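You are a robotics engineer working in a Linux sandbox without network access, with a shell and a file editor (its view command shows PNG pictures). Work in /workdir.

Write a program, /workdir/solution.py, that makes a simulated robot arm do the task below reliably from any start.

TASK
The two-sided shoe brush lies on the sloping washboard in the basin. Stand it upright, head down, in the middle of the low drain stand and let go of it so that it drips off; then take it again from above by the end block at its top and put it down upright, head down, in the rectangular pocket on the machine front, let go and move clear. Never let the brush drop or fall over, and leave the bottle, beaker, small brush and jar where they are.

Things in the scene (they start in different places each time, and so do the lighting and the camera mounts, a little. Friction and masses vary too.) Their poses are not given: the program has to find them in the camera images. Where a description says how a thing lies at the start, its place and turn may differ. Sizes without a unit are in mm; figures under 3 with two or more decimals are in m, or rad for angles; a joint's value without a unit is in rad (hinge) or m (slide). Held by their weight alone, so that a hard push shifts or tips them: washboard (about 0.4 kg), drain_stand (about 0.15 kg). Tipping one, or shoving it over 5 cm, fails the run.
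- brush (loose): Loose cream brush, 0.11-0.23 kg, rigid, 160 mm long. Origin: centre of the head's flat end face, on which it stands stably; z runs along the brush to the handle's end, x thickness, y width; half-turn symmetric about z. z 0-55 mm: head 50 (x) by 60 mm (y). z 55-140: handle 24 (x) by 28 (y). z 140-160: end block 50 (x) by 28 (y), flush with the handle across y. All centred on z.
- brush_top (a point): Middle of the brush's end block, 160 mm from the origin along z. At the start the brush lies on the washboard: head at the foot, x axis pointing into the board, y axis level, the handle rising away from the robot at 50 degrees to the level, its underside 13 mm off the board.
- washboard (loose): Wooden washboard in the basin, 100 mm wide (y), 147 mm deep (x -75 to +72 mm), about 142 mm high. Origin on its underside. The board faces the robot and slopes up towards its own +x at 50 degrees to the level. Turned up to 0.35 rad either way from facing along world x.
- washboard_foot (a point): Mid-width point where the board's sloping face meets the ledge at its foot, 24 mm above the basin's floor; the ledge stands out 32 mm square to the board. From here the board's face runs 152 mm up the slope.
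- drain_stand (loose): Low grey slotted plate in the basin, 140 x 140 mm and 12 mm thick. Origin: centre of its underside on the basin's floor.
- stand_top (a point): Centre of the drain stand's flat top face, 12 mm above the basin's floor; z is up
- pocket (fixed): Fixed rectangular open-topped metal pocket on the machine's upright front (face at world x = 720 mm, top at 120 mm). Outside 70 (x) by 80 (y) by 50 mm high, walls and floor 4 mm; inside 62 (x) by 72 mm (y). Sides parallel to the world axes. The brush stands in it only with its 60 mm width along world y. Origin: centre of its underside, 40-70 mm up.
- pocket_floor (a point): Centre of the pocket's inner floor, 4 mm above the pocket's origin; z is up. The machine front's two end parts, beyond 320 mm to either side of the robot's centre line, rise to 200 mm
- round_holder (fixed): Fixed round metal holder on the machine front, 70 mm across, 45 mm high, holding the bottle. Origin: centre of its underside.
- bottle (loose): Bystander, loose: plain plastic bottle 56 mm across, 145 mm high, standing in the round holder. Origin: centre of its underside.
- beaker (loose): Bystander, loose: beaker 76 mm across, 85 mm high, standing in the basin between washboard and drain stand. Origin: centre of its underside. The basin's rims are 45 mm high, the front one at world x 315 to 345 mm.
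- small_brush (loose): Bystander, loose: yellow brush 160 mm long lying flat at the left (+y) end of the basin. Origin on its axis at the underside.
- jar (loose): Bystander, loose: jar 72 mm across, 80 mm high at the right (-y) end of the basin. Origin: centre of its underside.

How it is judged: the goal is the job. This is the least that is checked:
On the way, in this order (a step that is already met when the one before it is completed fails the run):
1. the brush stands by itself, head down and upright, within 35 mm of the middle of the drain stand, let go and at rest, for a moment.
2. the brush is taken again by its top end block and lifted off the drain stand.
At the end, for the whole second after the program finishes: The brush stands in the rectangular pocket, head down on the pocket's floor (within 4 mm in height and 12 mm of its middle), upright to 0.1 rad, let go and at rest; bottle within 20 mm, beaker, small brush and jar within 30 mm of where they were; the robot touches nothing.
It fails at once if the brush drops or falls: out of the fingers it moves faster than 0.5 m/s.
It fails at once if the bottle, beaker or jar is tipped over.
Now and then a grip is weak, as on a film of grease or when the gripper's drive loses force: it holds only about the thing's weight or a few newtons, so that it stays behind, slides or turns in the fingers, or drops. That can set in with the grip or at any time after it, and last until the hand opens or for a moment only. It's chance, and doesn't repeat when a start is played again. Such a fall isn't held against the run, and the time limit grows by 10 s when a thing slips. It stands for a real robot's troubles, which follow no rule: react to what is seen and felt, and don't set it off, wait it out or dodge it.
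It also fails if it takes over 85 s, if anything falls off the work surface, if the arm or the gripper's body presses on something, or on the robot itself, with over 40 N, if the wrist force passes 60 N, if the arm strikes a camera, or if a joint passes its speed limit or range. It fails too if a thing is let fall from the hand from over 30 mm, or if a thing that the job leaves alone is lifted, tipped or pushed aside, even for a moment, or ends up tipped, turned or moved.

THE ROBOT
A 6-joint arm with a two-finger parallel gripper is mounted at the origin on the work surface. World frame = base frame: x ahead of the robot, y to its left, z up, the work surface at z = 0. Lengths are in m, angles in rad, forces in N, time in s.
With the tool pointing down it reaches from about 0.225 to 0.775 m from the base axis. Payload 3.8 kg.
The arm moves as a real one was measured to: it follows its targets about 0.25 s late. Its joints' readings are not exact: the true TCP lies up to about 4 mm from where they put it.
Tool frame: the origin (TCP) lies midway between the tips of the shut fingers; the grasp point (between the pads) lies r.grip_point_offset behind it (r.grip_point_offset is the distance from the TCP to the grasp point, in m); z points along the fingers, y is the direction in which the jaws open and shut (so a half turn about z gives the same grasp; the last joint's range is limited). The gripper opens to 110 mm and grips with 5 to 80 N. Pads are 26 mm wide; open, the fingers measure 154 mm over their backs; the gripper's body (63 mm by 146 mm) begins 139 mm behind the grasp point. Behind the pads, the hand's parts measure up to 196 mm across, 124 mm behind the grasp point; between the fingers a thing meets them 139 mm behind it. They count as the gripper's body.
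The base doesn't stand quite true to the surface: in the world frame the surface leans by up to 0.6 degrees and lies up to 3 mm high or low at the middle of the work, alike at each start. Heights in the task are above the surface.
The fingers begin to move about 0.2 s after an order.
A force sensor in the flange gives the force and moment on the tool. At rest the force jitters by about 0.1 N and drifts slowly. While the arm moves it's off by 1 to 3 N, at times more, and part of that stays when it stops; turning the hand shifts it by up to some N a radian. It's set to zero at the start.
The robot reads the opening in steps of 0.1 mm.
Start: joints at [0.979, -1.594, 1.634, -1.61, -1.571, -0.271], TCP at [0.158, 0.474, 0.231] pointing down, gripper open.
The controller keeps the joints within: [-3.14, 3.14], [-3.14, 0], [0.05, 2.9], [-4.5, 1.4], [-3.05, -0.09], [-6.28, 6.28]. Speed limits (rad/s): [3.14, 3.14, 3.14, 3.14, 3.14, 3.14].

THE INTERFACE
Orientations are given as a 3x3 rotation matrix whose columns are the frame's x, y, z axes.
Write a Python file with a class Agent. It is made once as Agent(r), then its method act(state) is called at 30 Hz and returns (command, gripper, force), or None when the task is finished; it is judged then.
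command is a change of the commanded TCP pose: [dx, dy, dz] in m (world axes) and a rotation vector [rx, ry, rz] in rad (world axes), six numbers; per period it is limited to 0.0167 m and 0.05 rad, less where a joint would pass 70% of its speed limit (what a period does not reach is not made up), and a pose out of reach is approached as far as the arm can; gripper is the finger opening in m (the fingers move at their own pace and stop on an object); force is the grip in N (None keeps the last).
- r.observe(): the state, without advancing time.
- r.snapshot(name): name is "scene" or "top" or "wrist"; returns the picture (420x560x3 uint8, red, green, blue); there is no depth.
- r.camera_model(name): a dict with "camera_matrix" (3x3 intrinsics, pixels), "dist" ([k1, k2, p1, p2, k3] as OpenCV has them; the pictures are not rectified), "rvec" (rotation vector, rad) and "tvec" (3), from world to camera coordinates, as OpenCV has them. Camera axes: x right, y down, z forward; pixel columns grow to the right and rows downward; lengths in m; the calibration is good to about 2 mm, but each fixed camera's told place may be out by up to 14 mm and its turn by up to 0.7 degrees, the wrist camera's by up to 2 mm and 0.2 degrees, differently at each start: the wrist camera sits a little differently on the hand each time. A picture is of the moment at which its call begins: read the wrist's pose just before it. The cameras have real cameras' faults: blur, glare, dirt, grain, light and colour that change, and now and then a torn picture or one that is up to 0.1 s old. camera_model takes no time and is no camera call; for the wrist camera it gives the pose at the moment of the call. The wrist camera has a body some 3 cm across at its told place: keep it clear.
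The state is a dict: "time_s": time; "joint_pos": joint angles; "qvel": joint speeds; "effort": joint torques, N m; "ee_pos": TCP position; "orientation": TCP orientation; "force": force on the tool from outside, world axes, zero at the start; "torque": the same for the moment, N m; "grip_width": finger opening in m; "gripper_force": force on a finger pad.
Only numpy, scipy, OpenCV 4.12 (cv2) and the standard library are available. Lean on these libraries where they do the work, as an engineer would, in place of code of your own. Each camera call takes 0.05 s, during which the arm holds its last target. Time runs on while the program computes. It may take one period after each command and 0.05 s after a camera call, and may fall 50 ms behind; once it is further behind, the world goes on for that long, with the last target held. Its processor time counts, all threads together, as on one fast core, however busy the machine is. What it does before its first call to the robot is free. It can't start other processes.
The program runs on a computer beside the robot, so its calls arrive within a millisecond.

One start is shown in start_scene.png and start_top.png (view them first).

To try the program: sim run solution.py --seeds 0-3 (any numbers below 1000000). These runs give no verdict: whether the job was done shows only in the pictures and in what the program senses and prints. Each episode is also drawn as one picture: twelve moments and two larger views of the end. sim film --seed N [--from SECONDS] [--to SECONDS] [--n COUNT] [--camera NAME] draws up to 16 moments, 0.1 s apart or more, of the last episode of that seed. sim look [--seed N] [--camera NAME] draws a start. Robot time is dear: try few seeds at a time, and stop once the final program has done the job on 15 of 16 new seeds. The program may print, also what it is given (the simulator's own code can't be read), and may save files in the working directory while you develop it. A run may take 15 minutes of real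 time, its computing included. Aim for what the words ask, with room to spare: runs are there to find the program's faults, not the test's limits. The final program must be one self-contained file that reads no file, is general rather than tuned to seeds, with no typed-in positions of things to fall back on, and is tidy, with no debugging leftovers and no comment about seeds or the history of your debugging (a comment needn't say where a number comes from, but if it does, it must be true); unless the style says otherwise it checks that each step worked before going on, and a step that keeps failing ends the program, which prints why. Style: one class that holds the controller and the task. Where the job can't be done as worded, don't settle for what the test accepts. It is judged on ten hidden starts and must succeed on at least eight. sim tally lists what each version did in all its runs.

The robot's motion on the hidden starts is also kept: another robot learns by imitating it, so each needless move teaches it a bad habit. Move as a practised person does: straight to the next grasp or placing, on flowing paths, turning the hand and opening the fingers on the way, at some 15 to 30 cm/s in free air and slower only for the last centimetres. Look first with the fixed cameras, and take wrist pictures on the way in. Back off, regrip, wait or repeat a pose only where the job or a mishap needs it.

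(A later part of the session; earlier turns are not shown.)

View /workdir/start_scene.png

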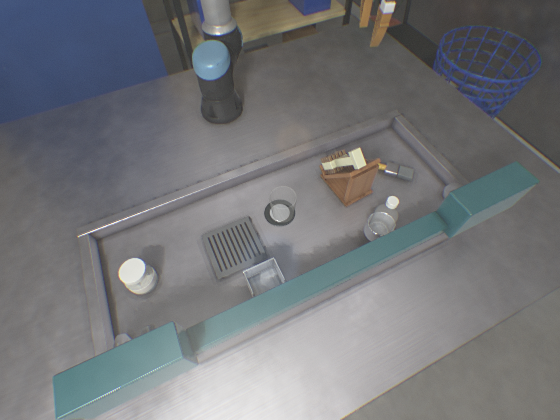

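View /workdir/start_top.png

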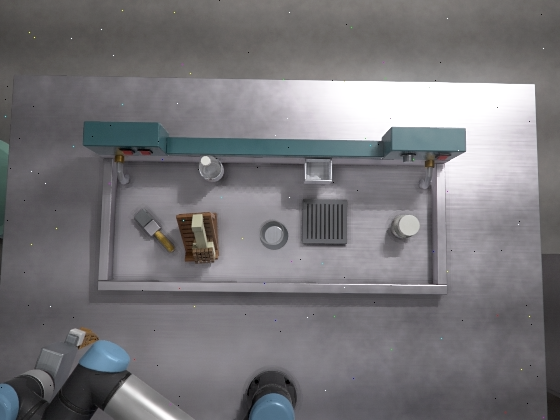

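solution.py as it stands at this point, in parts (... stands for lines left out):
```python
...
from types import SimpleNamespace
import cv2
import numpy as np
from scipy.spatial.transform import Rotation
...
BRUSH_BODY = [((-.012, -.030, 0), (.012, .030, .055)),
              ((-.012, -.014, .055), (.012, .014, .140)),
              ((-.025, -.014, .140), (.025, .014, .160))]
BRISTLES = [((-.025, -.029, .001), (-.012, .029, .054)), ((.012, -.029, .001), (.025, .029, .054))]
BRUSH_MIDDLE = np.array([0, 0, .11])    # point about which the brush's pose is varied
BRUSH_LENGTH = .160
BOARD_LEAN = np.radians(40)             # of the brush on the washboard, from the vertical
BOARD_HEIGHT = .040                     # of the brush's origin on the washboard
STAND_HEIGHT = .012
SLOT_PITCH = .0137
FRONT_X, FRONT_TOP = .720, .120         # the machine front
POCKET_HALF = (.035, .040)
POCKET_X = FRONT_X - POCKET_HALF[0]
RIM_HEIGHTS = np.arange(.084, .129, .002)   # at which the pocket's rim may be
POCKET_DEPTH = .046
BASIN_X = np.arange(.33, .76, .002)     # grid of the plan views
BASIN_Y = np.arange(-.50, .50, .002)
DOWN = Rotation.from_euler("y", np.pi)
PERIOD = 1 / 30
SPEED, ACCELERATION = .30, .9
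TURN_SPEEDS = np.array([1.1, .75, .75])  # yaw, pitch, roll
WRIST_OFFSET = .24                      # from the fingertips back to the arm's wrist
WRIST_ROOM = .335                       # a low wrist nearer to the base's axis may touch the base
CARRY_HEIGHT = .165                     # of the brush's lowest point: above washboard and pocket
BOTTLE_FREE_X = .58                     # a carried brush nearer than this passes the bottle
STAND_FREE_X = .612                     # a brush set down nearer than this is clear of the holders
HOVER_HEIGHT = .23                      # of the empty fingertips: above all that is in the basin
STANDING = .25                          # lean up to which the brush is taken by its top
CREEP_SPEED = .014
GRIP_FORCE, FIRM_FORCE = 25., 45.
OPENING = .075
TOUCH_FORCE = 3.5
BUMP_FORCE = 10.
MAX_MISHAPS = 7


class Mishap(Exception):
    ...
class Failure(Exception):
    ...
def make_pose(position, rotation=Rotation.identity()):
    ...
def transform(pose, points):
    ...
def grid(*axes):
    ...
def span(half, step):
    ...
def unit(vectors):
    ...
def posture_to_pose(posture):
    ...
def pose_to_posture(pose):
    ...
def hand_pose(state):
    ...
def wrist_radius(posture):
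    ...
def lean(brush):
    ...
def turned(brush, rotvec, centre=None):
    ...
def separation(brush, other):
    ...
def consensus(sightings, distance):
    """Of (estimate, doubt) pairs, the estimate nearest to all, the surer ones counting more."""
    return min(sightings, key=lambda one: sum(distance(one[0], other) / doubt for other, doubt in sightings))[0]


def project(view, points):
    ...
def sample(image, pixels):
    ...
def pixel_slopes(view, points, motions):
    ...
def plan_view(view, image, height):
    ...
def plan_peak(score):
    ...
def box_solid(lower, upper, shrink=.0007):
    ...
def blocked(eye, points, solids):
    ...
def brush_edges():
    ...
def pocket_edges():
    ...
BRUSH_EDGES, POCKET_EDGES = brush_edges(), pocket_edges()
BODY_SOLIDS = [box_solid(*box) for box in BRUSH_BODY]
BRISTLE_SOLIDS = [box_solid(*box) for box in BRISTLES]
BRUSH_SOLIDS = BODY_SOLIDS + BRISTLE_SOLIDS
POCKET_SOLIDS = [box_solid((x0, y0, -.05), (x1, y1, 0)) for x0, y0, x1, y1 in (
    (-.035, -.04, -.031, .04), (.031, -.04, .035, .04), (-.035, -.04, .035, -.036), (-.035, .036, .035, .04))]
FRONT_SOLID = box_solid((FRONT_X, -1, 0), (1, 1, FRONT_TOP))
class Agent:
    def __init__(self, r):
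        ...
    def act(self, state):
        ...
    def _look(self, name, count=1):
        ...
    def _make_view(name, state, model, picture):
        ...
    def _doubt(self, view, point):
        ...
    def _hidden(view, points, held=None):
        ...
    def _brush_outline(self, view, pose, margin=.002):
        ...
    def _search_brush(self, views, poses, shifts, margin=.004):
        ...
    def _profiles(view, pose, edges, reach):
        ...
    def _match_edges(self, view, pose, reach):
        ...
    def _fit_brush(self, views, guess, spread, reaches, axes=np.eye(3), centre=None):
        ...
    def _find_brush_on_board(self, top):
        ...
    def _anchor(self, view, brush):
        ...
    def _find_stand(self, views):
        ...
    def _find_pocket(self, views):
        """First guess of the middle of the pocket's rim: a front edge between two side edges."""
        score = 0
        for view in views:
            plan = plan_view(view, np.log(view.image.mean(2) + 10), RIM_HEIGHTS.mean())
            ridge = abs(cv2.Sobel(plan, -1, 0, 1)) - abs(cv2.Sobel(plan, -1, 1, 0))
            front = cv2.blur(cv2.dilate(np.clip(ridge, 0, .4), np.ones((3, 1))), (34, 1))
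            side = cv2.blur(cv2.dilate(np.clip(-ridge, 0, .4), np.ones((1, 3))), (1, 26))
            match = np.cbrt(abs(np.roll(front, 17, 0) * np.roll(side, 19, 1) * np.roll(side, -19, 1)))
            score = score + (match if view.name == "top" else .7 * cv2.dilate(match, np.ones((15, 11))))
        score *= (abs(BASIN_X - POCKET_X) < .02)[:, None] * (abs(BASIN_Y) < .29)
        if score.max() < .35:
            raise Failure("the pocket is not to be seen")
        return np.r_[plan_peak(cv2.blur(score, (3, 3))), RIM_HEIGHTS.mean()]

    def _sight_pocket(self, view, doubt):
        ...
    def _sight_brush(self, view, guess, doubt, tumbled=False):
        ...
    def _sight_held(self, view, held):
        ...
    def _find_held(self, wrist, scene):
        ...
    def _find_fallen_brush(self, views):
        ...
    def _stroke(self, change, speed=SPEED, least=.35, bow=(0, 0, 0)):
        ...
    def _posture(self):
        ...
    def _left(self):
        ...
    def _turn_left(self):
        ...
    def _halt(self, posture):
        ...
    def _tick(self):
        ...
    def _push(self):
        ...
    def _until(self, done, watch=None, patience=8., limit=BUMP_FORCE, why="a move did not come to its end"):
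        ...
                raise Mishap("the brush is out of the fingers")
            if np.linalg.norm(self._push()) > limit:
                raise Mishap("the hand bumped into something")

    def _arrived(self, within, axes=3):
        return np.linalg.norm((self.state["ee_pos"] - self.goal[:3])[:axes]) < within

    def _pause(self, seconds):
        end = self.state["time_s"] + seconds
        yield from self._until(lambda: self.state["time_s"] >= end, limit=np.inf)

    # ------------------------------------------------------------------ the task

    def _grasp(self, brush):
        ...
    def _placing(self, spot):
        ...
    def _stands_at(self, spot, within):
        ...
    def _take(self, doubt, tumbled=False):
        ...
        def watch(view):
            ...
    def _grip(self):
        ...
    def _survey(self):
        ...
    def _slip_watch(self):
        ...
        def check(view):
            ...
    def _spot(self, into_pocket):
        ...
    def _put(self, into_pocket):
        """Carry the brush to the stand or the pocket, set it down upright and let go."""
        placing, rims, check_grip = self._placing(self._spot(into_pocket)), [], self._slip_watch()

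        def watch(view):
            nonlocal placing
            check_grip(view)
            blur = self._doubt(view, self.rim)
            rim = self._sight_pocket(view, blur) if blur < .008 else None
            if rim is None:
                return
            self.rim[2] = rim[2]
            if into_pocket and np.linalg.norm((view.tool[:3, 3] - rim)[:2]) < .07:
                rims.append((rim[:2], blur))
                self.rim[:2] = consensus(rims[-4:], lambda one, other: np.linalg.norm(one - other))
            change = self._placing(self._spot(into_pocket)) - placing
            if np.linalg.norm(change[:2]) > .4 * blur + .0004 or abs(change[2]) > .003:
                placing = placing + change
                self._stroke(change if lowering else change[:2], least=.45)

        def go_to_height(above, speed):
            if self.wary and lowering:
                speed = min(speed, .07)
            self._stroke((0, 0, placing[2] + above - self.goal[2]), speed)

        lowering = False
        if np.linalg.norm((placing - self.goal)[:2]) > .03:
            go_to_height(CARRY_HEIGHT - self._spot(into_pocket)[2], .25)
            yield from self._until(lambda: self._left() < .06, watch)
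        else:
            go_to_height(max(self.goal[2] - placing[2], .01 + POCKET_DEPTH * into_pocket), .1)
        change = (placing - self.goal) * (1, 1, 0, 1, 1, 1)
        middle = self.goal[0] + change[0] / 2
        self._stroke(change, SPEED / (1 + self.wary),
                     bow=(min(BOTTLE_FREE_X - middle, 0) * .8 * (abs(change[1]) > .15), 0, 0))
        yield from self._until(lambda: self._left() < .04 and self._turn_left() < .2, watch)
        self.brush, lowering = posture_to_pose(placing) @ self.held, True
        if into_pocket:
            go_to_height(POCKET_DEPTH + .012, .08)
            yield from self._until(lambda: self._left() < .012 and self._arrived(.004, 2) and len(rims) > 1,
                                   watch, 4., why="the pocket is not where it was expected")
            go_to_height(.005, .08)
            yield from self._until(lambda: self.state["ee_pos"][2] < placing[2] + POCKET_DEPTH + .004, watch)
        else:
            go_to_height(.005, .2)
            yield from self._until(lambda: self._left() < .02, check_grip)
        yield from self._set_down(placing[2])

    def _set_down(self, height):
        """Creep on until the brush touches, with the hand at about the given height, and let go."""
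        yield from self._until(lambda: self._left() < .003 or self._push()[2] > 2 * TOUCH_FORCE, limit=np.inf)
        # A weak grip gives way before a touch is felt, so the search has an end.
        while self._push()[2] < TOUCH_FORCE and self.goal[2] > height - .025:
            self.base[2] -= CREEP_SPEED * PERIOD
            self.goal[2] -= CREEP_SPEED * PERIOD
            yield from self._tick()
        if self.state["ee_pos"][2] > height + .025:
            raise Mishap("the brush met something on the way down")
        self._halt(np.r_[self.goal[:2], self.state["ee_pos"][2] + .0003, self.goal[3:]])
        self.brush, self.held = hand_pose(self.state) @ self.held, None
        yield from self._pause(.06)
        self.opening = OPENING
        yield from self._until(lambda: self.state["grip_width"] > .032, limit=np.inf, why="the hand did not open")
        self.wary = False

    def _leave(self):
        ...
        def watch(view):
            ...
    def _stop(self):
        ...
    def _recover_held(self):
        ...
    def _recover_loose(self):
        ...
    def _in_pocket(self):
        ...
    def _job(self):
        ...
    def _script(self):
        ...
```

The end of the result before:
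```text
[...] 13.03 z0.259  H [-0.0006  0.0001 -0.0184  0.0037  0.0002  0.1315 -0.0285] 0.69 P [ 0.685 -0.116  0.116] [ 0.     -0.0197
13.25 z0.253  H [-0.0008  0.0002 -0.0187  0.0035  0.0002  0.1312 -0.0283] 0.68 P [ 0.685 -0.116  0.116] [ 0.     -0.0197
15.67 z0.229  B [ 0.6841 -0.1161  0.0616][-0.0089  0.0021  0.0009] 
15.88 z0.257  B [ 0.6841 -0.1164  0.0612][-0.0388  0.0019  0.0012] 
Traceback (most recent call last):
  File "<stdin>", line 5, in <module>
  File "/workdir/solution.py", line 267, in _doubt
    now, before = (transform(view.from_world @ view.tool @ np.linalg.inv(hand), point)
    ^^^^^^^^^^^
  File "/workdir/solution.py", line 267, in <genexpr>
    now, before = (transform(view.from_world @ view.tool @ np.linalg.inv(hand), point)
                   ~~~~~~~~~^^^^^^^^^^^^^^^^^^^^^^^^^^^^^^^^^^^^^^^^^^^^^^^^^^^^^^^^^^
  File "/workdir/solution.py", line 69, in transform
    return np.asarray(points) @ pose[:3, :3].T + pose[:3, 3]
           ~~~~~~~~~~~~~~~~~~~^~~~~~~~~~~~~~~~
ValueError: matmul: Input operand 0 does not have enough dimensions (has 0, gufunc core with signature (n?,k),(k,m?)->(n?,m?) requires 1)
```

```bash
cd /workdir; python3 - <<'E'
import cv2,numpy as np
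a=cv2.imread('pics/part_3_101.png')
cv2.imwrite('pics/c.png',np.hstack([cv2.resize(a[(i//4)*225+70:(i//4)*225+200,(i%4)*300+130:(i%4)*300+220],None,fx=4,fy=4,interpolation=cv2.INTER_CUBIC) for i in range(6)]))
exec(open('ed.py').read())
sub('''                self.rim[:2] = consensus(rims[-4:], lambda one, other: np.linalg.norm(one - other))
''','''                places, doubts = map(np.array, zip(first_guess, *rims[-4:]))
                for axis in (0, 1):
                    self.rim[axis] = consensus([(place[axis], doubt[axis]) for place, doubt in zip(places, doubts)],
                                               lambda one, other: abs(one - other))
''') if 0 else None
sub('''                rims.append((rim[:2], blur))
                self.rim[:2] = consensus(rims[-4:], lambda one, other: np.linalg.norm(one - other))
''','''                rims.append((rim[:2], blur))
                self.rim[:2] = consensus([first_guess] + rims[-4:], lambda one, other: np.linalg.norm(one - other))
''')
sub('''        placing, rims, check_grip = self._placing(self._spot(into_pocket)), [], self._slip_watch()
''','''        placing, check_grip = self._placing(self._spot(into_pocket)), self._slip_watch()
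        first_guess, rims = (self.rim[:2].copy(), .003), []
''')
sub('distance(one[0], other) / doubt for other, doubt in sightings))[0]','distance(one[0], other) / doubt ** 2 for other, doubt in sightings))[0]')
sub('return np.r_[plan_peak(cv2.blur(score, (3, 3))), RIM_HEIGHTS.mean()]','return np.array([POCKET_X, plan_peak(cv2.blur(score, (3, 3)))[1], RIM_HEIGHTS.mean()])')
between('            go_to_height(POCKET_DEPTH + .012','        else:\n            go_to_height(.005, .2)','''            go_to_height(POCKET_DEPTH + .012, .09)
            yield from self._until(lambda: self._left() < .006 and self._arrived(.004, 2) and rims,
                                   watch, 4., why="the pocket is not where it was expected")
            yield from self._until(lambda: sum(blur < .0025 for _, blur in rims) > 1,
                                   watch, 2., why="the pocket is not to be made out")
            go_to_height(POCKET_DEPTH - .012, .035)     # slowly past the rim
            yield from self._until(lambda: self._left() < .005, watch)
            go_to_height(.005, .08)
''')
save()
E
awk 'length>120' solution.py
```

View /workdir/pics/c.png

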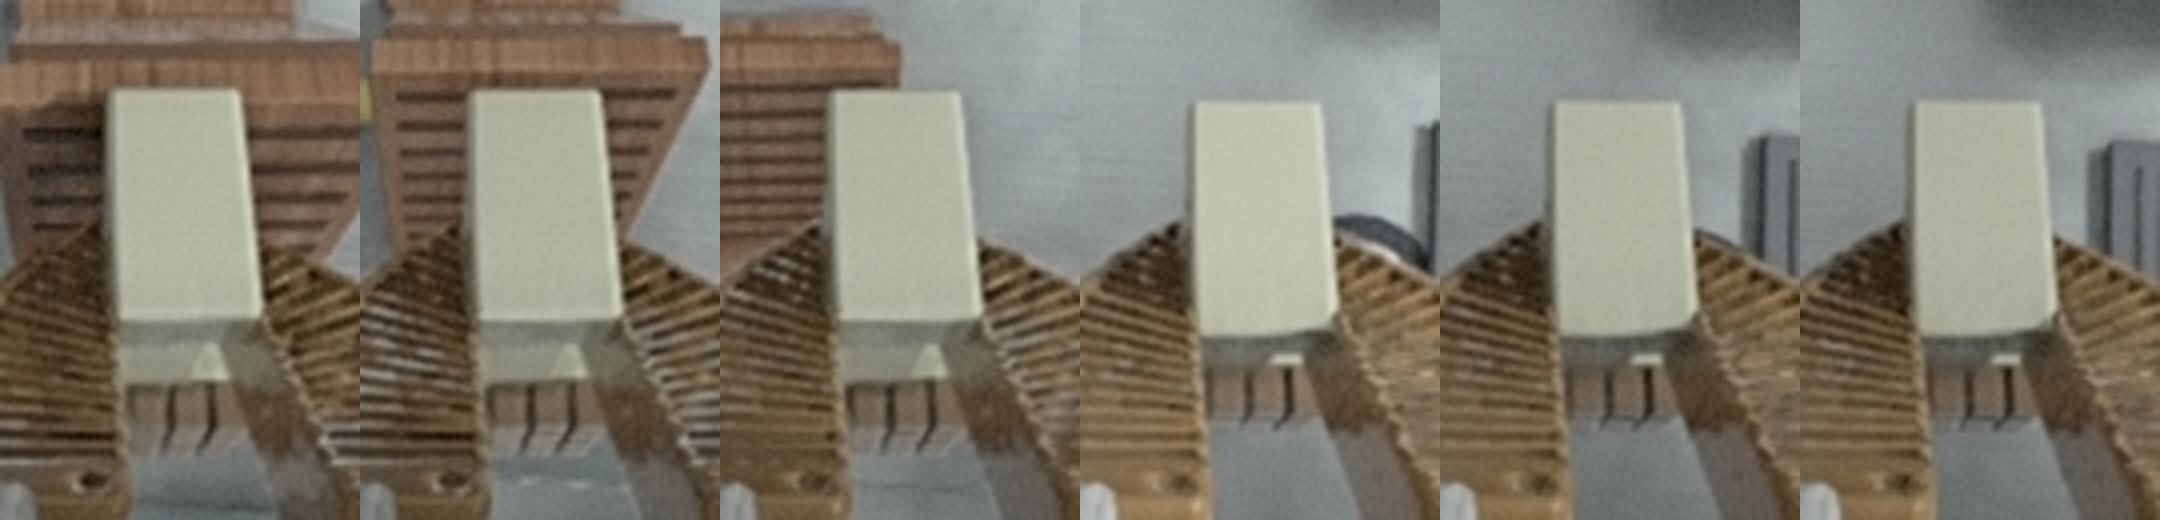

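```bash
cd /workdir; python3 - <<'E'
exec(open('ed.py').read())
between('''            yield from self._until(lambda: self._left() < .006 and''','''            go_to_height(POCKET_DEPTH - .012''','''            yield from self._until(lined_up, watch, 5., why="the pocket is not where it was expected")
''')
sub('''        lowering = False
''','''        def lined_up():
            sharp = sum(blur < .0025 for _, blur in rims)
            return sharp > 1 and self._left() < .007 and self._arrived(.003, axes=2)

        lowering = False
''')
save()
E
rm d/r*.pk; cat solution.py devtail.py > dev.py; sim run dev.py --seeds 101-101; python3 an.py 779_227 11 30 | cut -c1-110
```

View /workdir/pics/p.png

```text
seed 101: ran (18.27 s)
  peaks (forces smoothed over 0.04 s; joint_speed as a share of its limit): {'wrist_N': 10.43, 'joint_speed': 0.36}
  printed:
    779_227
      put down at [-0.0002  0.0001 -0.002 ] 
      put down at [ 0.0001 -0.     -0.0117] 
    Done: the brush stands in the pocket.
    take 0.3 put 3.9 take 8.1 put 10.6 stand [ 0.518 -0.106  0.012] rim [ 0.685 -0.116  0.116]
      final [-0.0004 -0.0005 -0.0115] lean 0.001
seed 101 drawn, picture: /workdir/pics/film_52_101.png
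1 run
11.20 z0.190  H [ 0.0006 -0.0009 -0.0189  0.0019 -0.0006  0.1311 -0.0088] 0.65 [ 0.0006 -0.0195 -0.0027]
11.42 z0.236  H [ 0.0005 -0.0004 -0.0194  0.0021 -0.0003  0.1306 -0.0105] 0.71 P [ 0.683 -0.117  0.116] [ 0.00
11.63 z0.274  H [ 0.0005 -0.0002 -0.0198  0.0021 -0.0002  0.1302 -0.0108] 0.69 P [ 0.684 -0.117  0.116] [ 0.00
11.85 z0.292  H [ 0.0008 -0.0004 -0.0184  0.0024 -0.0003  0.1316 -0.0108] 0.71 [ 0.0006 -0.0195 -0.0027]
12.07 z0.296  H [ 0.0008 -0.0006 -0.0183  0.0024 -0.0004  0.1317 -0.0109] 0.71 [ 0.0006 -0.0195 -0.0027]
12.28 z0.289  H [-0.      0.0001 -0.0214  0.0019  0.0001  0.1286 -0.0129] 0.71 P [ 0.688 -0.116  0.114] [ 0.00
12.50 z0.274  H [ 0.0001  0.0001 -0.0208  0.0021  0.0001  0.1292 -0.0132] 0.72 P [ 0.685 -0.116  0.116] [ 0.00
12.72 z0.262  H [ 0.0003 -0.0002 -0.0203  0.0022 -0.0001  0.1297 -0.0132] 0.71 P [ 0.685 -0.116  0.116] [ 0.00
12.93 z0.259  H [ 0.0002 -0.0001 -0.0203  0.0022 -0.0001  0.1296 -0.0133] 0.70 P [ 0.685 -0.117  0.116] [ 0.00
13.15 z0.258  H [ 0.0003 -0.0001 -0.0201  0.0023 -0.0001  0.1299 -0.0132] 0.69 P [ 0.685 -0.116  0.116] [ 0.00
13.37 z0.257  H [ 0.0004 -0.0001 -0.0201  0.0024 -0.      0.1299 -0.0139] 0.67 P [ 0.685 -0.116  0.116] [ 0.00
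13.58 z0.253  H [ 0.0002 -0.0001 -0.0204  0.0023 -0.      0.1296 -0.0137] 0.69 P [ 0.685 -0.116  0.116] [ 0.00
16.53 z0.225  B [ 0.6853 -0.1157  0.0586][-0.013   0.0009  0.001 ] 
16.75 z0.253  B [ 0.6846 -0.1165  0.0585][-0.0248  0.0008  0.0012]
```

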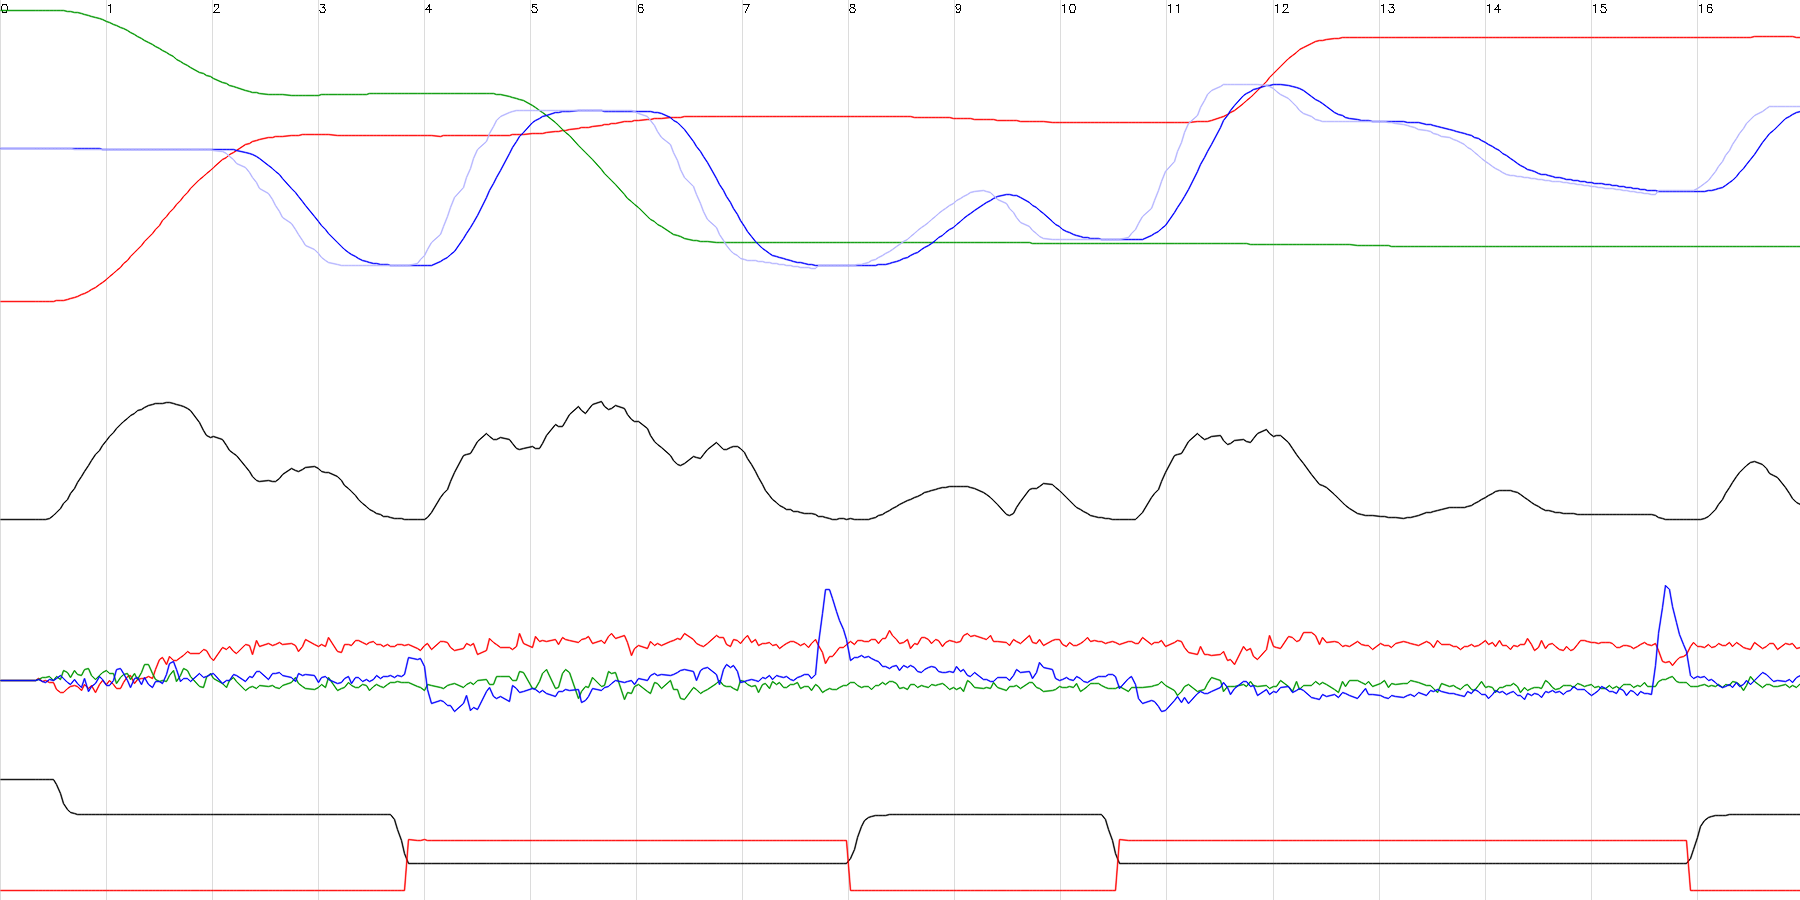

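```bash
cd /workdir; python3 - <<'E'
exec(open('ed.py').read())
sub('CREEP_SPEED = .014\n','ENTRY_SPEED, CREEP_SPEED = .032, .014   # into the pocket, and until the brush touches\n')
between('            go_to_height(POCKET_DEPTH + .012','        else:\n            go_to_height(.005, .2)','''            go_to_height(POCKET_DEPTH + .008, .06)
            yield from self._until(lined_up, watch, 5., why="the pocket is not where it was expected")
            yield from self._sink(placing[2], ENTRY_SPEED, 1.5 * TOUCH_FORCE)
''')
sub('''            yield from self._until(lambda: self._left() < .02, check_grip)
''','''            yield from self._until(lambda: self._left() < .02, check_grip)
            yield from self._until(lambda: self._left() < .003 or self._push()[2] > 2 * TOUCH_FORCE, limit=np.inf)
''')
between('''        yield from self._until(lambda: self._left() < .003 or self._push()[2] > 2 * TOUCH_FORCE, limit=np.inf)
        # A weak''','''        if self.state["ee_pos"][2] > height''','''        # A weak grip gives way before a touch is felt, so the search has an end.
        yield from self._sink(height - .025, CREEP_SPEED, TOUCH_FORCE)
''')
sub('''    def _pause''','''    def _sink(self, height, speed, force):
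        """Go steadily down to the height, or until the hand is pushed up with the given force."""
        while self._push()[2] < force and self.goal[2] > height:
            self.base[2] -= speed * PERIOD
            self.goal[2] -= speed * PERIOD
            yield from self._tick()

    def _pause''')
sub('return sharp > 1 and self._left() < .007 and','return sharp > 1 and self._left() < .012 and')
save()
E
sed -n '/def _put/,/def _leave/p' solution.py; cat solution.py devtail.py > dev.py; sim run dev.py --seeds 11-11; python3 an.py 123_385 13 30 | cut -c1-110
```

View /workdir/pics/p.png

```text
    def _put(self, into_pocket):
        """Carry the brush to the stand or the pocket, set it down upright and let go."""
        placing, check_grip = self._placing(self._spot(into_pocket)), self._slip_watch()
        first_guess, rims = (self.rim[:2].copy(), .003), []

        def watch(view):
            nonlocal placing
            check_grip(view)
            blur = self._doubt(view, self.rim)
            rim = self._sight_pocket(view, blur) if blur < .008 else None
            if rim is None:
                return
            self.rim[2] = rim[2]
            if into_pocket and np.linalg.norm((view.tool[:3, 3] - rim)[:2]) < .07:
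                rims.append((rim[:2], blur))
                self.rim[:2] = consensus([first_guess] + rims[-4:], lambda one, other: np.linalg.norm(one - other))
            change = self._placing(self._spot(into_pocket)) - placing
            if np.linalg.norm(change[:2]) > .4 * blur + .0004 or abs(change[2]) > .003:
                placing = placing + change
                self._stroke(change if lowering else change[:2], least=.45)

        def go_to_height(above, speed):
            if self.wary and lowering:
                speed = min(speed, .07)
            self._stroke((0, 0, placing[2] + above - self.goal[2]), speed)

        def lined_up():
            sharp = sum(blur < .0025 for _, blur in rims)
            return sharp > 1 and self._left() < .012 and self._arrived(.003, axes=2)

        lowering = False
        if np.linalg.norm((placing - self.goal)[:2]) > .03:
            go_to_height(CARRY_HEIGHT - self._spot(into_pocket)[2], .25)
            yield from self._until(lambda: self._left() < .06, watch)
        else:
            go_to_height(max(self.goal[2] - placing[2], .01 + POCKET_DEPTH * into_pocket), .1)
        change = (placing - self.goal) * (1, 1, 0, 1, 1, 1)
        middle = self.goal[0] + change[0] / 2
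        self._stroke(change, SPEED / (1 + self.wary),
                     bow=(min(BOTTLE_FREE_X - middle, 0) * .8 * (abs(change[1]) > .15), 0, 0))
        yield from self._until(lambda: self._left() < .04 and self._turn_left() < .2, watch)
        self.brush, lowering = posture_to_pose(placing) @ self.held, True
        if into_pocket:
            go_to_height(POCKET_DEPTH + .008, .06)
            yield from self._until(lined_up, watch, 5., why="the pocket is not where it was expected")
            yield from self._sink(placing[2], ENTRY_SPEED, 1.5 * TOUCH_FORCE)
        else:
            go_to_height(.005, .2)
            yield from self._until(lambda: self._left() < .02, check_grip)
            yield from self._until(lambda: self._left() < .003 or self._push()[2] > 2 * TOUCH_FORCE, limit=np.inf)
        yield from self._set_down(placing[2])

    def _set_down(self, height):
        """Creep on until the brush touches, with the hand at about the given height, and let go."""
        # A weak grip gives way before a touch is felt, so the search has an end.
        yield from self._sink(height - .025, CREEP_SPEED, TOUCH_FORCE)
        if self.state["ee_pos"][2] > height + .025:
            raise Mishap("the brush met something on the way down")
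        self._halt(np.r_[self.goal[:2], self.state["ee_pos"][2] + .0003, self.goal[3:]])
        self.brush, self.held = hand_pose(self.state) @ self.held, None
        yield from self._pause(.06)
        self.opening = OPENING
        yield from self._until(lambda: self.state["grip_width"] > .032, limit=np.inf, why="the hand did not open")
        self.wary = False

    def _leave(self):
seed 11: ran (20.56 s, 0.06 s of it while the program computed)
  peaks (forces smoothed over 0.04 s; joint_speed as a share of its limit): {'wrist_N': 8.29, 'joint_speed': 0.44}
  printed:
    123_385
      put down at [ 0.0001 -0.0001  0.0005] 
      put down at [ 0.     -0.0001 -0.0053] 
    Done: the brush stands in the pocket.
    take 0.4 put 5.6 take 9.9 put 12.4 stand [0.564 0.212 0.012] rim [ 0.683 -0.096  0.118]
      final [-0.0039 -0.002  -0.0049] lean 0.002
seed 11 drawn, picture: /workdir/pics/film_53_11.png
1 run
13.03 z0.193  H [ 0.0005 -0.0005 -0.0191  0.0028 -0.0006  0.1309 -0.0151] 0.76 [-0.     -0.0197 -0.0008]
13.24 z0.238  H [ 0.0006 -0.     -0.0189  0.003  -0.0001  0.1311 -0.0159] 0.74 [-0.     -0.0197 -0.0008]
13.46 z0.275  H [ 0.0005  0.0001 -0.0192  0.0029  0.0001  0.1308 -0.0161] 0.75 [-0.     -0.0197 -0.0008]
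13.68 z0.291  H [ 0.0005  0.0001 -0.0192  0.0028  0.0001  0.1308 -0.0154] 0.77 [-0.     -0.0197 -0.0008]
13.89 z0.294  H [ 0.0006  0.0001 -0.0191  0.0029 -0.0001  0.1309 -0.0156] 0.77 [-0.     -0.0197 -0.0008]
14.11 z0.295  H [ 0.0004 -0.     -0.0194  0.003  -0.0001  0.1306 -0.0167] 0.76 [-0.     -0.0197 -0.0008]
14.32 z0.295  H [ 0.0002 -0.0003 -0.0201  0.0029 -0.0003  0.1299 -0.0175] 0.76 [-0.     -0.0197 -0.0008]
14.54 z0.296  H [ 0.0002 -0.0004 -0.0199  0.0027 -0.0004  0.1301 -0.0167] 0.76 [-0.     -0.0197 -0.0008]
14.76 z0.295  H [ 0.0001 -0.0004 -0.0201  0.0026 -0.0003  0.1298 -0.0166] 0.71 P [ 0.691 -0.105  0.118] [-0.  
14.97 z0.289  H [ 0.0001 -0.0002 -0.0202  0.0026 -0.0001  0.1297 -0.0169] 0.71 P [ 0.684 -0.096  0.118] [-0.  
15.19 z0.284  H [ 0.0001 -0.0002 -0.0203  0.0026 -0.0001  0.1297 -0.0166] 0.72 P [ 0.684 -0.096  0.122] [-0.  
15.41 z0.277  H [ 0.0001  0.     -0.0203  0.0027  0.0001  0.1296 -0.0176] 0.74 P [ 0.683 -0.096  0.118] [-0.  
18.82 z0.233  B [ 0.6796 -0.0981  0.067 ][ 0.0046 -0.0008  0.0006] 
19.04 z0.262  B [ 0.6791 -0.098   0.0671][-0.0014 -0.0005  0.0015]
```

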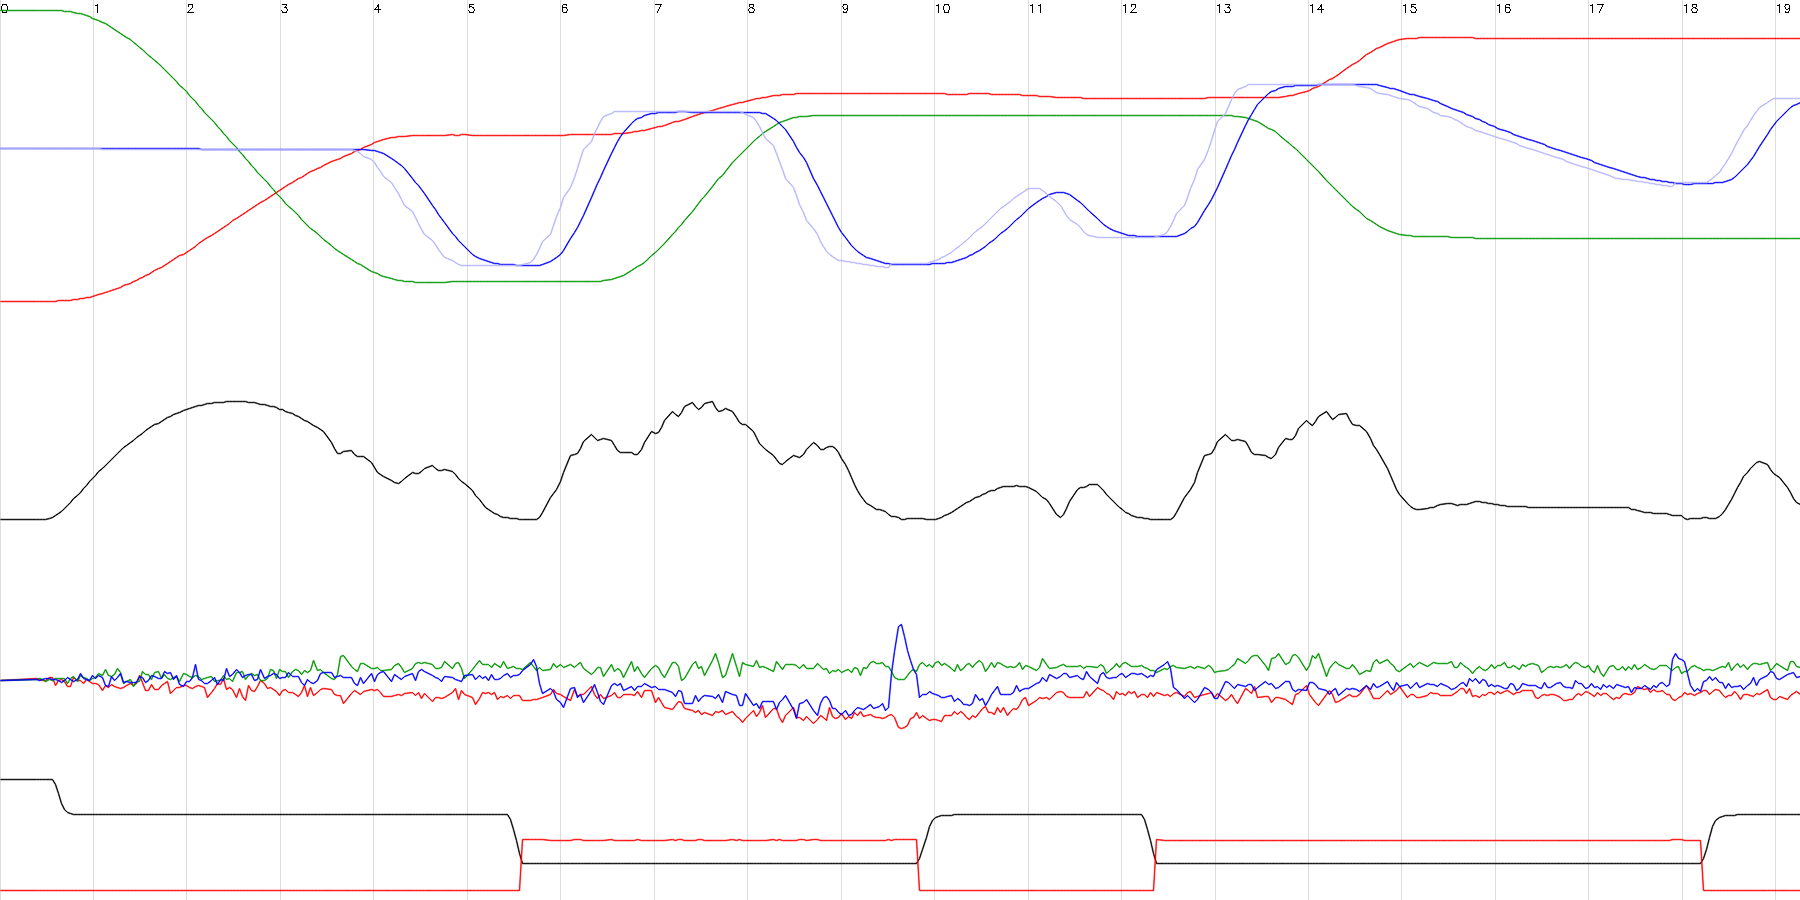

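```bash
cd /workdir; md5sum solution.py; sim run solution.py --seeds 200-207 | grep -v drawn
```

```text
5f5ef146bf868b822f2906b2563f95c6  solution.py
seed 200: ran (19.69 s, 0.06 s of it while the program computed)
  peaks (forces smoothed over 0.04 s; joint_speed as a share of its limit): {'wrist_N': 10.62, 'joint_speed': 0.42}
  printed:
    Done: the brush stands in the pocket.
seed 201: ran (18.7 s)
  peaks (forces smoothed over 0.04 s; joint_speed as a share of its limit): {'wrist_N': 8.91, 'joint_speed': 0.44}
  printed:
    Done: the brush stands in the pocket.
seed 202: ran (20.67 s, 0.12 s of it while the program computed)
  peaks (forces smoothed over 0.04 s; joint_speed as a share of its limit): {'wrist_N': 10.49, 'joint_speed': 0.44}
  printed:
    Done: the brush stands in the pocket.
seed 203: ran (21.95 s, 0.12 s of it while the program computed)
  peaks (forces smoothed over 0.04 s; joint_speed as a share of its limit): {'wrist_N': 11.88, 'joint_speed': 0.41}
  printed:
    Done: the brush stands in the pocket.
seed 204: ran (18.13 s, 0.05 s of it while the program computed)
  peaks (forces smoothed over 0.04 s; joint_speed as a share of its limit): {'wrist_N': 9.78, 'joint_speed': 0.44}
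  printed:
    Done: the brush stands in the pocket.
seed 205: ran (19.57 s, 0.08 s of it while the program computed)
  peaks (forces smoothed over 0.04 s; joint_speed as a share of its limit): {'wrist_N': 9.57, 'joint_speed': 0.42}
  printed:
    Done: the brush stands in the pocket.
seed 206: ran (19.92 s, 0.14 s of it while the program computed)
  peaks (forces smoothed over 0.04 s; joint_speed as a share of its limit): {'wrist_N': 8.43, 'joint_speed': 0.44}
  printed:
    Done: the brush stands in the pocket.
seed 207: ran (20.02 s, 0.06 s of it while the program computed)
  peaks (forces smoothed over 0.04 s; joint_speed as a share of its limit): {'wrist_N': 9.65, 'joint_speed': 0.43}
  printed:
    Done: the brush stands in the pocket.
8 run
```

```bash
cd /workdir; sim run solution.py --seeds 208-215 | grep -v drawn; sim tally | tail -4; python3 - <<'E'
import cv2,glob,numpy as np
L=[]
for s in range(200,216):
    a=cv2.imread(glob.glob(f'pics/film_*_{s}.png')[0]);e=a[760:1010,200:450].copy();cv2.putText(e,str(s),(4,18),0,.6,(0,255,255),2)
    L.append(np.vstack([e,cv2.resize(a[790:1000,690:1110],(250,125),interpolation=cv2.INTER_AREA),cv2.resize(a[225+40:225+200,600+30:600+280],(250,160)),cv2.resize(a[225+40:225+200,900+30:900+280],(250,160))]))
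cv2.imwrite('pics/c.png',np.vstack([np.hstack(L[:8]),np.hstack(L[8:])]))
E
```

View /workdir/pics/c.png

```text
seed 208: ran (20.08 s, 0.08 s of it while the program computed)
  peaks (forces smoothed over 0.04 s; joint_speed as a share of its limit): {'wrist_N': 7.53, 'joint_speed': 0.44}
  printed:
    Done: the brush stands in the pocket.
seed 209: ran (18.02 s, 0.06 s of it while the program computed)
  peaks (forces smoothed over 0.04 s; joint_speed as a share of its limit): {'wrist_N': 9.52, 'joint_speed': 0.37}
  printed:
    Done: the brush stands in the pocket.
seed 210: ran (19.22 s)
  peaks (forces smoothed over 0.04 s; joint_speed as a share of its limit): {'wrist_N': 8.45, 'joint_speed': 0.36}
  printed:
    Done: the brush stands in the pocket.
seed 211: ran (20.77 s, 0.09 s of it while the program computed)
  peaks (forces smoothed over 0.04 s; joint_speed as a share of its limit): {'wrist_N': 9.46, 'joint_speed': 0.44}
  printed:
    Done: the brush stands in the pocket.
seed 212: ran (19.44 s, 0.06 s of it while the program computed)
  peaks (forces smoothed over 0.04 s; joint_speed as a share of its limit): {'wrist_N': 7.8, 'joint_speed': 0.32}
  printed:
    Done: the brush stands in the pocket.
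seed 213: ran (18.53 s, 0.1 s of it while the program computed)
  peaks (forces smoothed over 0.04 s; joint_speed as a share of its limit): {'wrist_N': 11.03, 'joint_speed': 0.4}
  printed:
    Done: the brush stands in the pocket.
seed 214: ran (27.41 s, 0.19 s of it while the program computed)
  peaks (forces smoothed over 0.04 s; joint_speed as a share of its limit): {'wrist_N': 8.77, 'joint_speed': 0.38}
  printed:
    7.5 s: the brush slipped in the fingers
    Done: the brush stands in the pocket.
seed 215: ran (24.61 s, 0.24 s of it while the program computed)
  peaks (forces smoothed over 0.04 s; joint_speed as a share of its limit): {'wrist_N': 33.9, 'joint_speed': 0.41}
  printed:
    12.4 s: the brush slipped in the fingers
    14.5 s: the hand bumped into something
    Done: the brush stands in the pocket.
8 run
version 12, dev.py: 1 runs, on seeds 101; peak wrist force 10 N, highest fall 0 mm, largest shift of a thing to be left alone 0 mm
version 13, dev.py: 1 runs, on seeds 101; peak wrist force 10 N, highest fall 0 mm, largest shift of a thing to be left alone 0 mm
version 14, dev.py: 1 runs, on seeds 11; peak wrist force 8 N, highest fall 0 mm, largest shift of a thing to be left alone 0 mm
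version 15, solution.py as it stands: 16 runs, on seeds 200-215; peak wrist force 34 N, highest fall 0 mm, largest shift of a thing to be left alone 0 mm
```

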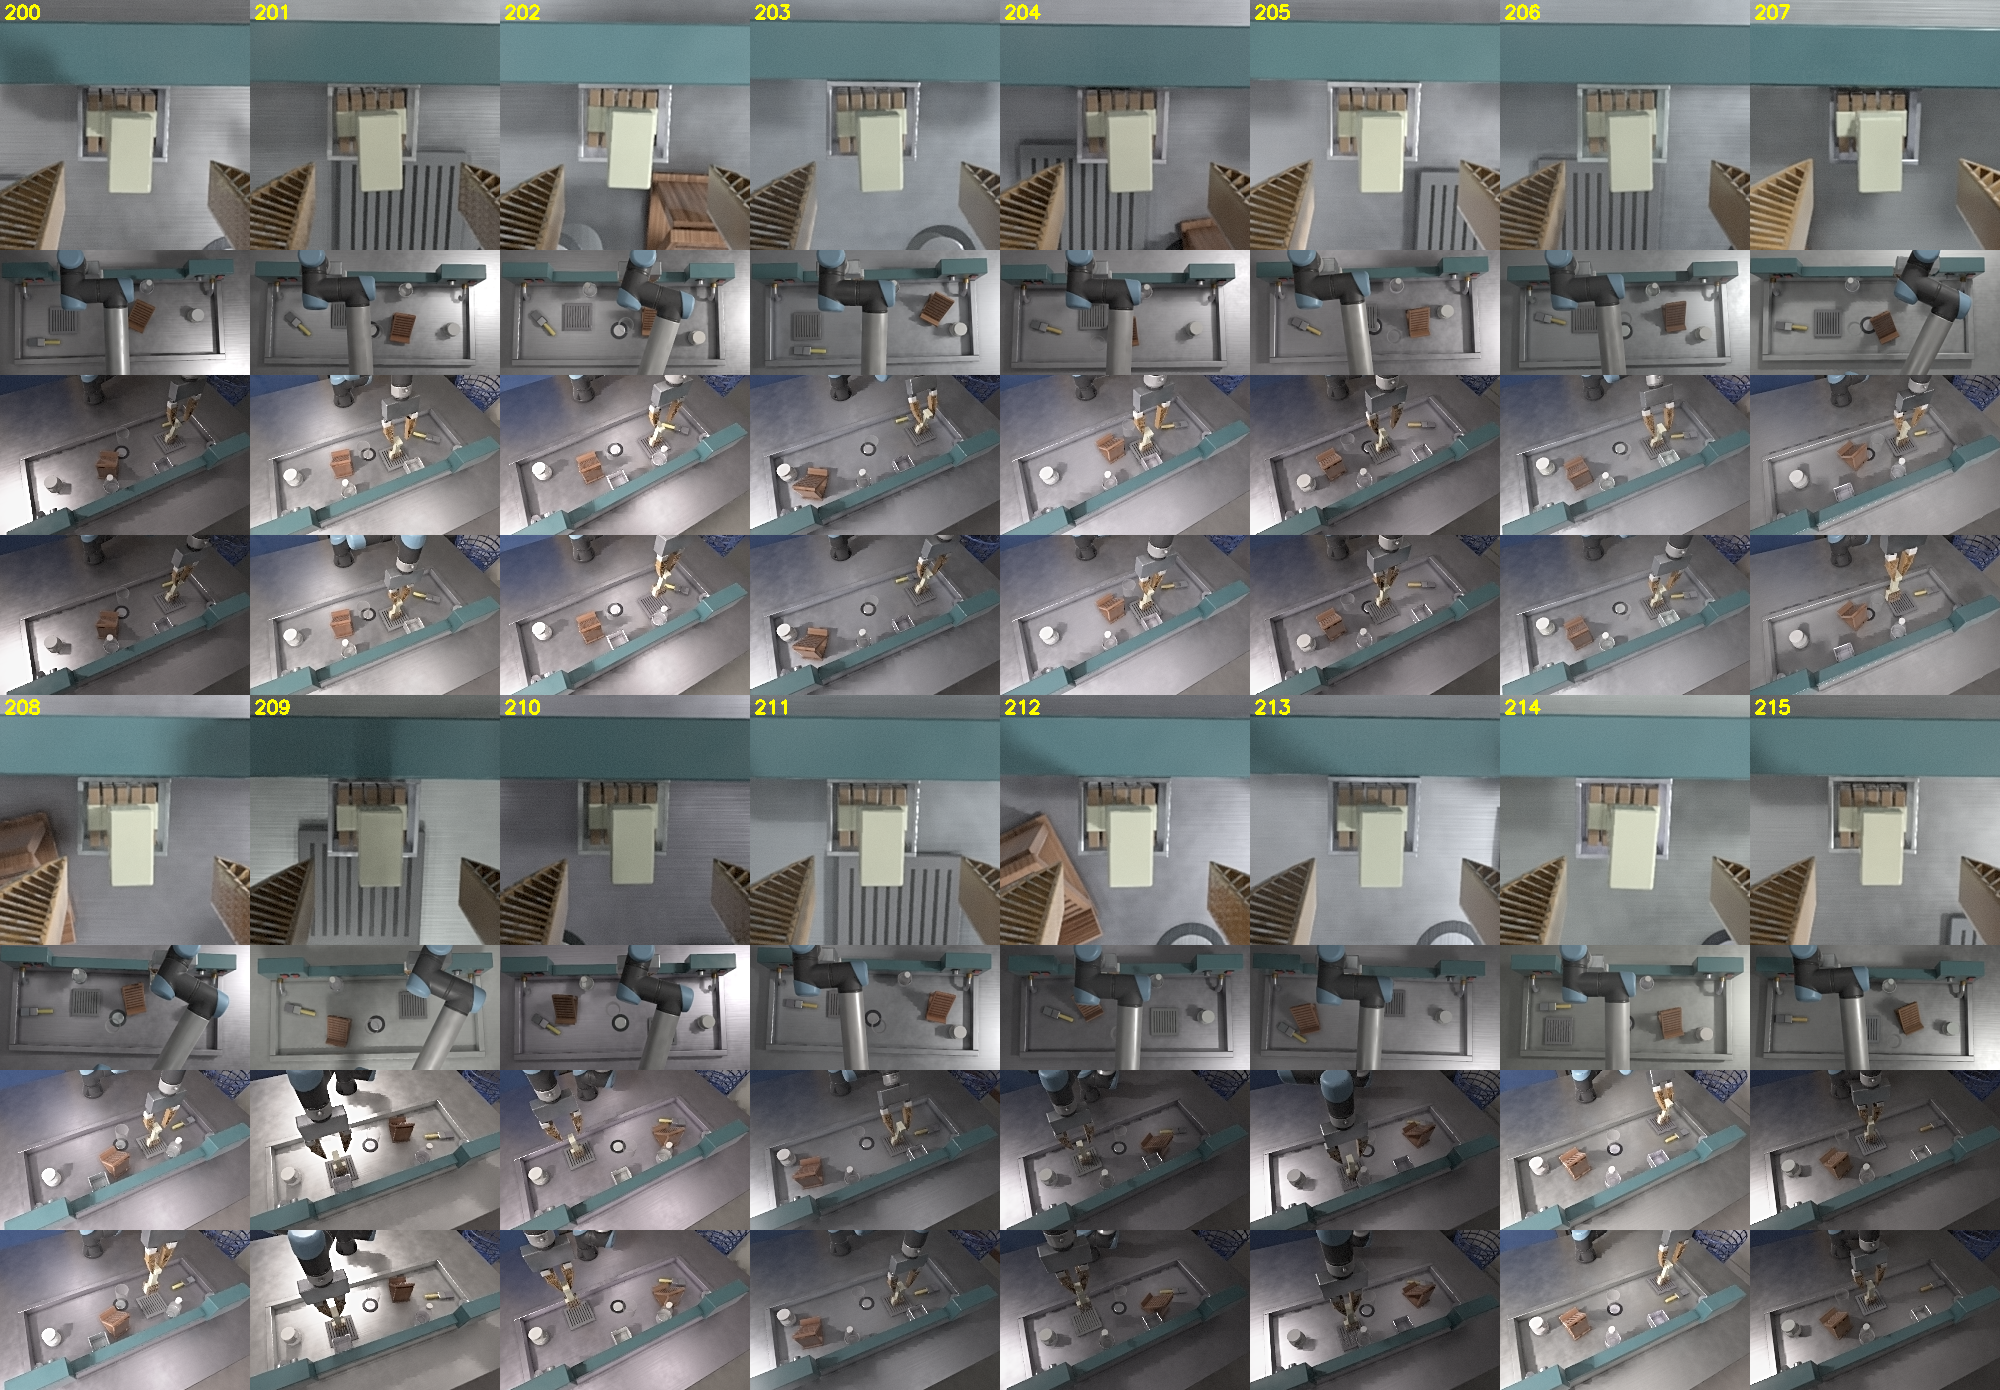

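```bash
cd /workdir; sim film --seed 215 --from 11.6 --to 16.1 --n 16 --camera wrist; sim tally | cut -c1-190
```

View /workdir/pics/part_4_215.png

```text
picture: /workdir/pics/part_4_215.png
versions 1-3: 15 runs
version 4, dev.py: 2 runs, on seeds 3-4; peak wrist force 35 N, highest fall 0 mm, largest shift of a thing to be left alone 0 mm
version 5, dev.py: 4 runs, on seeds 4-7; peak wrist force 61 N, highest fall 0 mm, largest shift of a thing to be left alone 1 mm
version 6, dev.py: 2 runs, on seeds 5-6; peak wrist force 4 N, highest fall 7 mm, largest shift of a thing to be left alone 0 mm
version 7, dev.py: 3 runs, on seeds 9-11; peak wrist force 9 N, highest fall 0 mm, largest shift of a thing to be left alone 0 mm
version 8, dev.py: 8 runs, on seeds 0-2,8-12; peak wrist force 12 N, highest fall 0 mm, largest shift of a thing to be left alone 0 mm
version 9, dev.py: 4 runs, on seeds 3,5,8,12; peak wrist force 41 N, highest fall 0 mm, largest shift of a thing to be left alone 26 mm
version 10, dev.py: 4 runs, on seeds 2,7,10-11; peak wrist force 23 N, highest fall 0 mm, largest shift of a thing to be left alone 0 mm
version 11, solution.py: 8 runs, on seeds 100-107; peak wrist force 53 N, highest fall 0 mm, largest shift of a thing to be left alone 0 mm
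version 12, dev.py: 1 runs, on seeds 101; peak wrist force 10 N, highest fall 0 mm, largest shift of a thing to be left alone 0 mm
version 13, dev.py: 1 runs, on seeds 101; peak wrist force 10 N, highest fall 0 mm, largest shift of a thing to be left alone 0 mm
version 14, dev.py: 1 runs, on seeds 11; peak wrist force 8 N, highest fall 0 mm, largest shift of a thing to be left alone 0 mm
version 15, solution.py as it stands: 16 runs, on seeds 200-215; peak wrist force 34 N, highest fall 0 mm, largest shift of a thing to be left alone 0 mm
```

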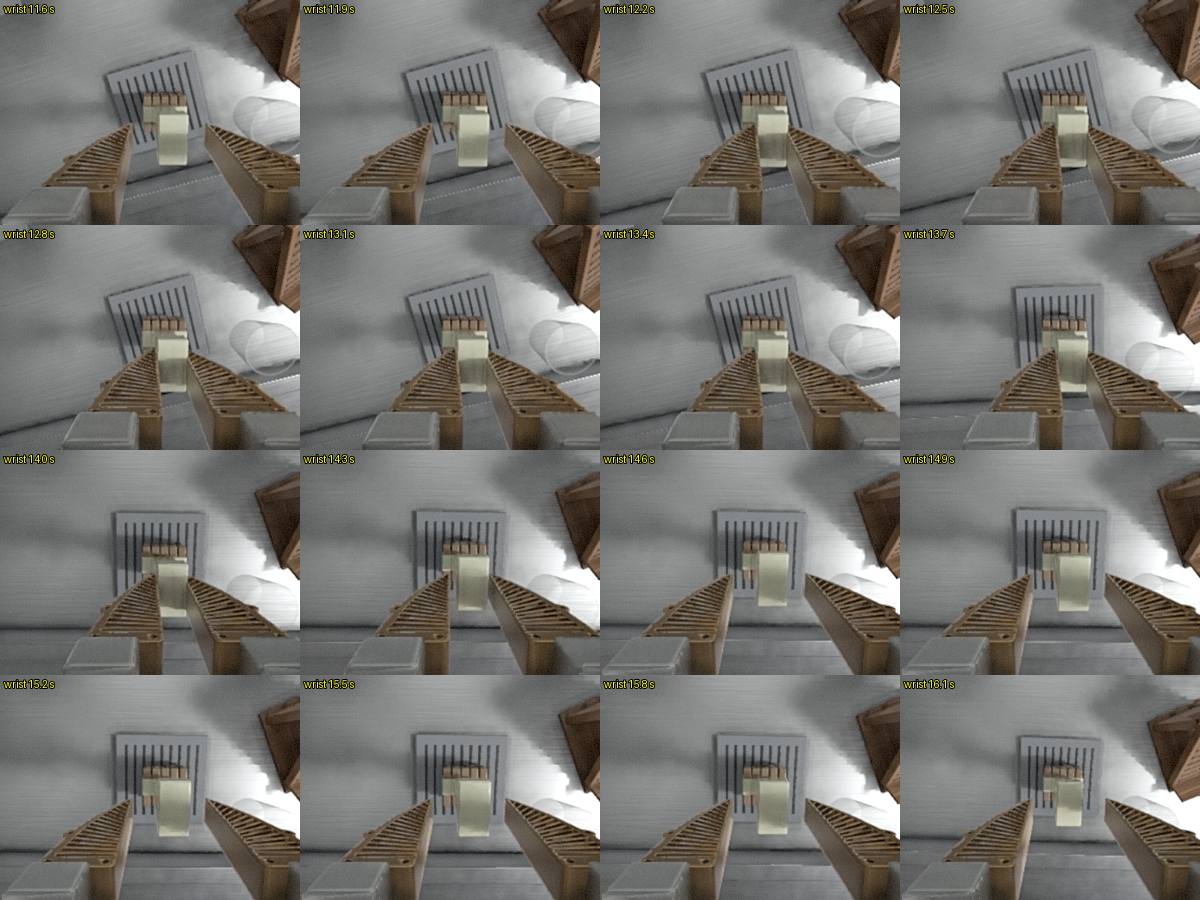

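```bash
cd /workdir; rm -rf d __pycache__ dev.py devtail.py inj.py ex.py probe.py co.py ov.py mont.py v.py t?.py an.py chk.py ed.py; md5sum solution.py; grep -nE "open\(|pickle|seed|print" solution.py; ls
```

```text
5f5ef146bf868b822f2906b2563f95c6  solution.py
893:                print(f"{self.state['time_s']:.1f} s: {mishap}")
903:            print("Done: the brush stands in the pocket.")
905:            print(f"Stopped: {failure}.")
pics
solution.py
start_scene.png
start_top.png
```

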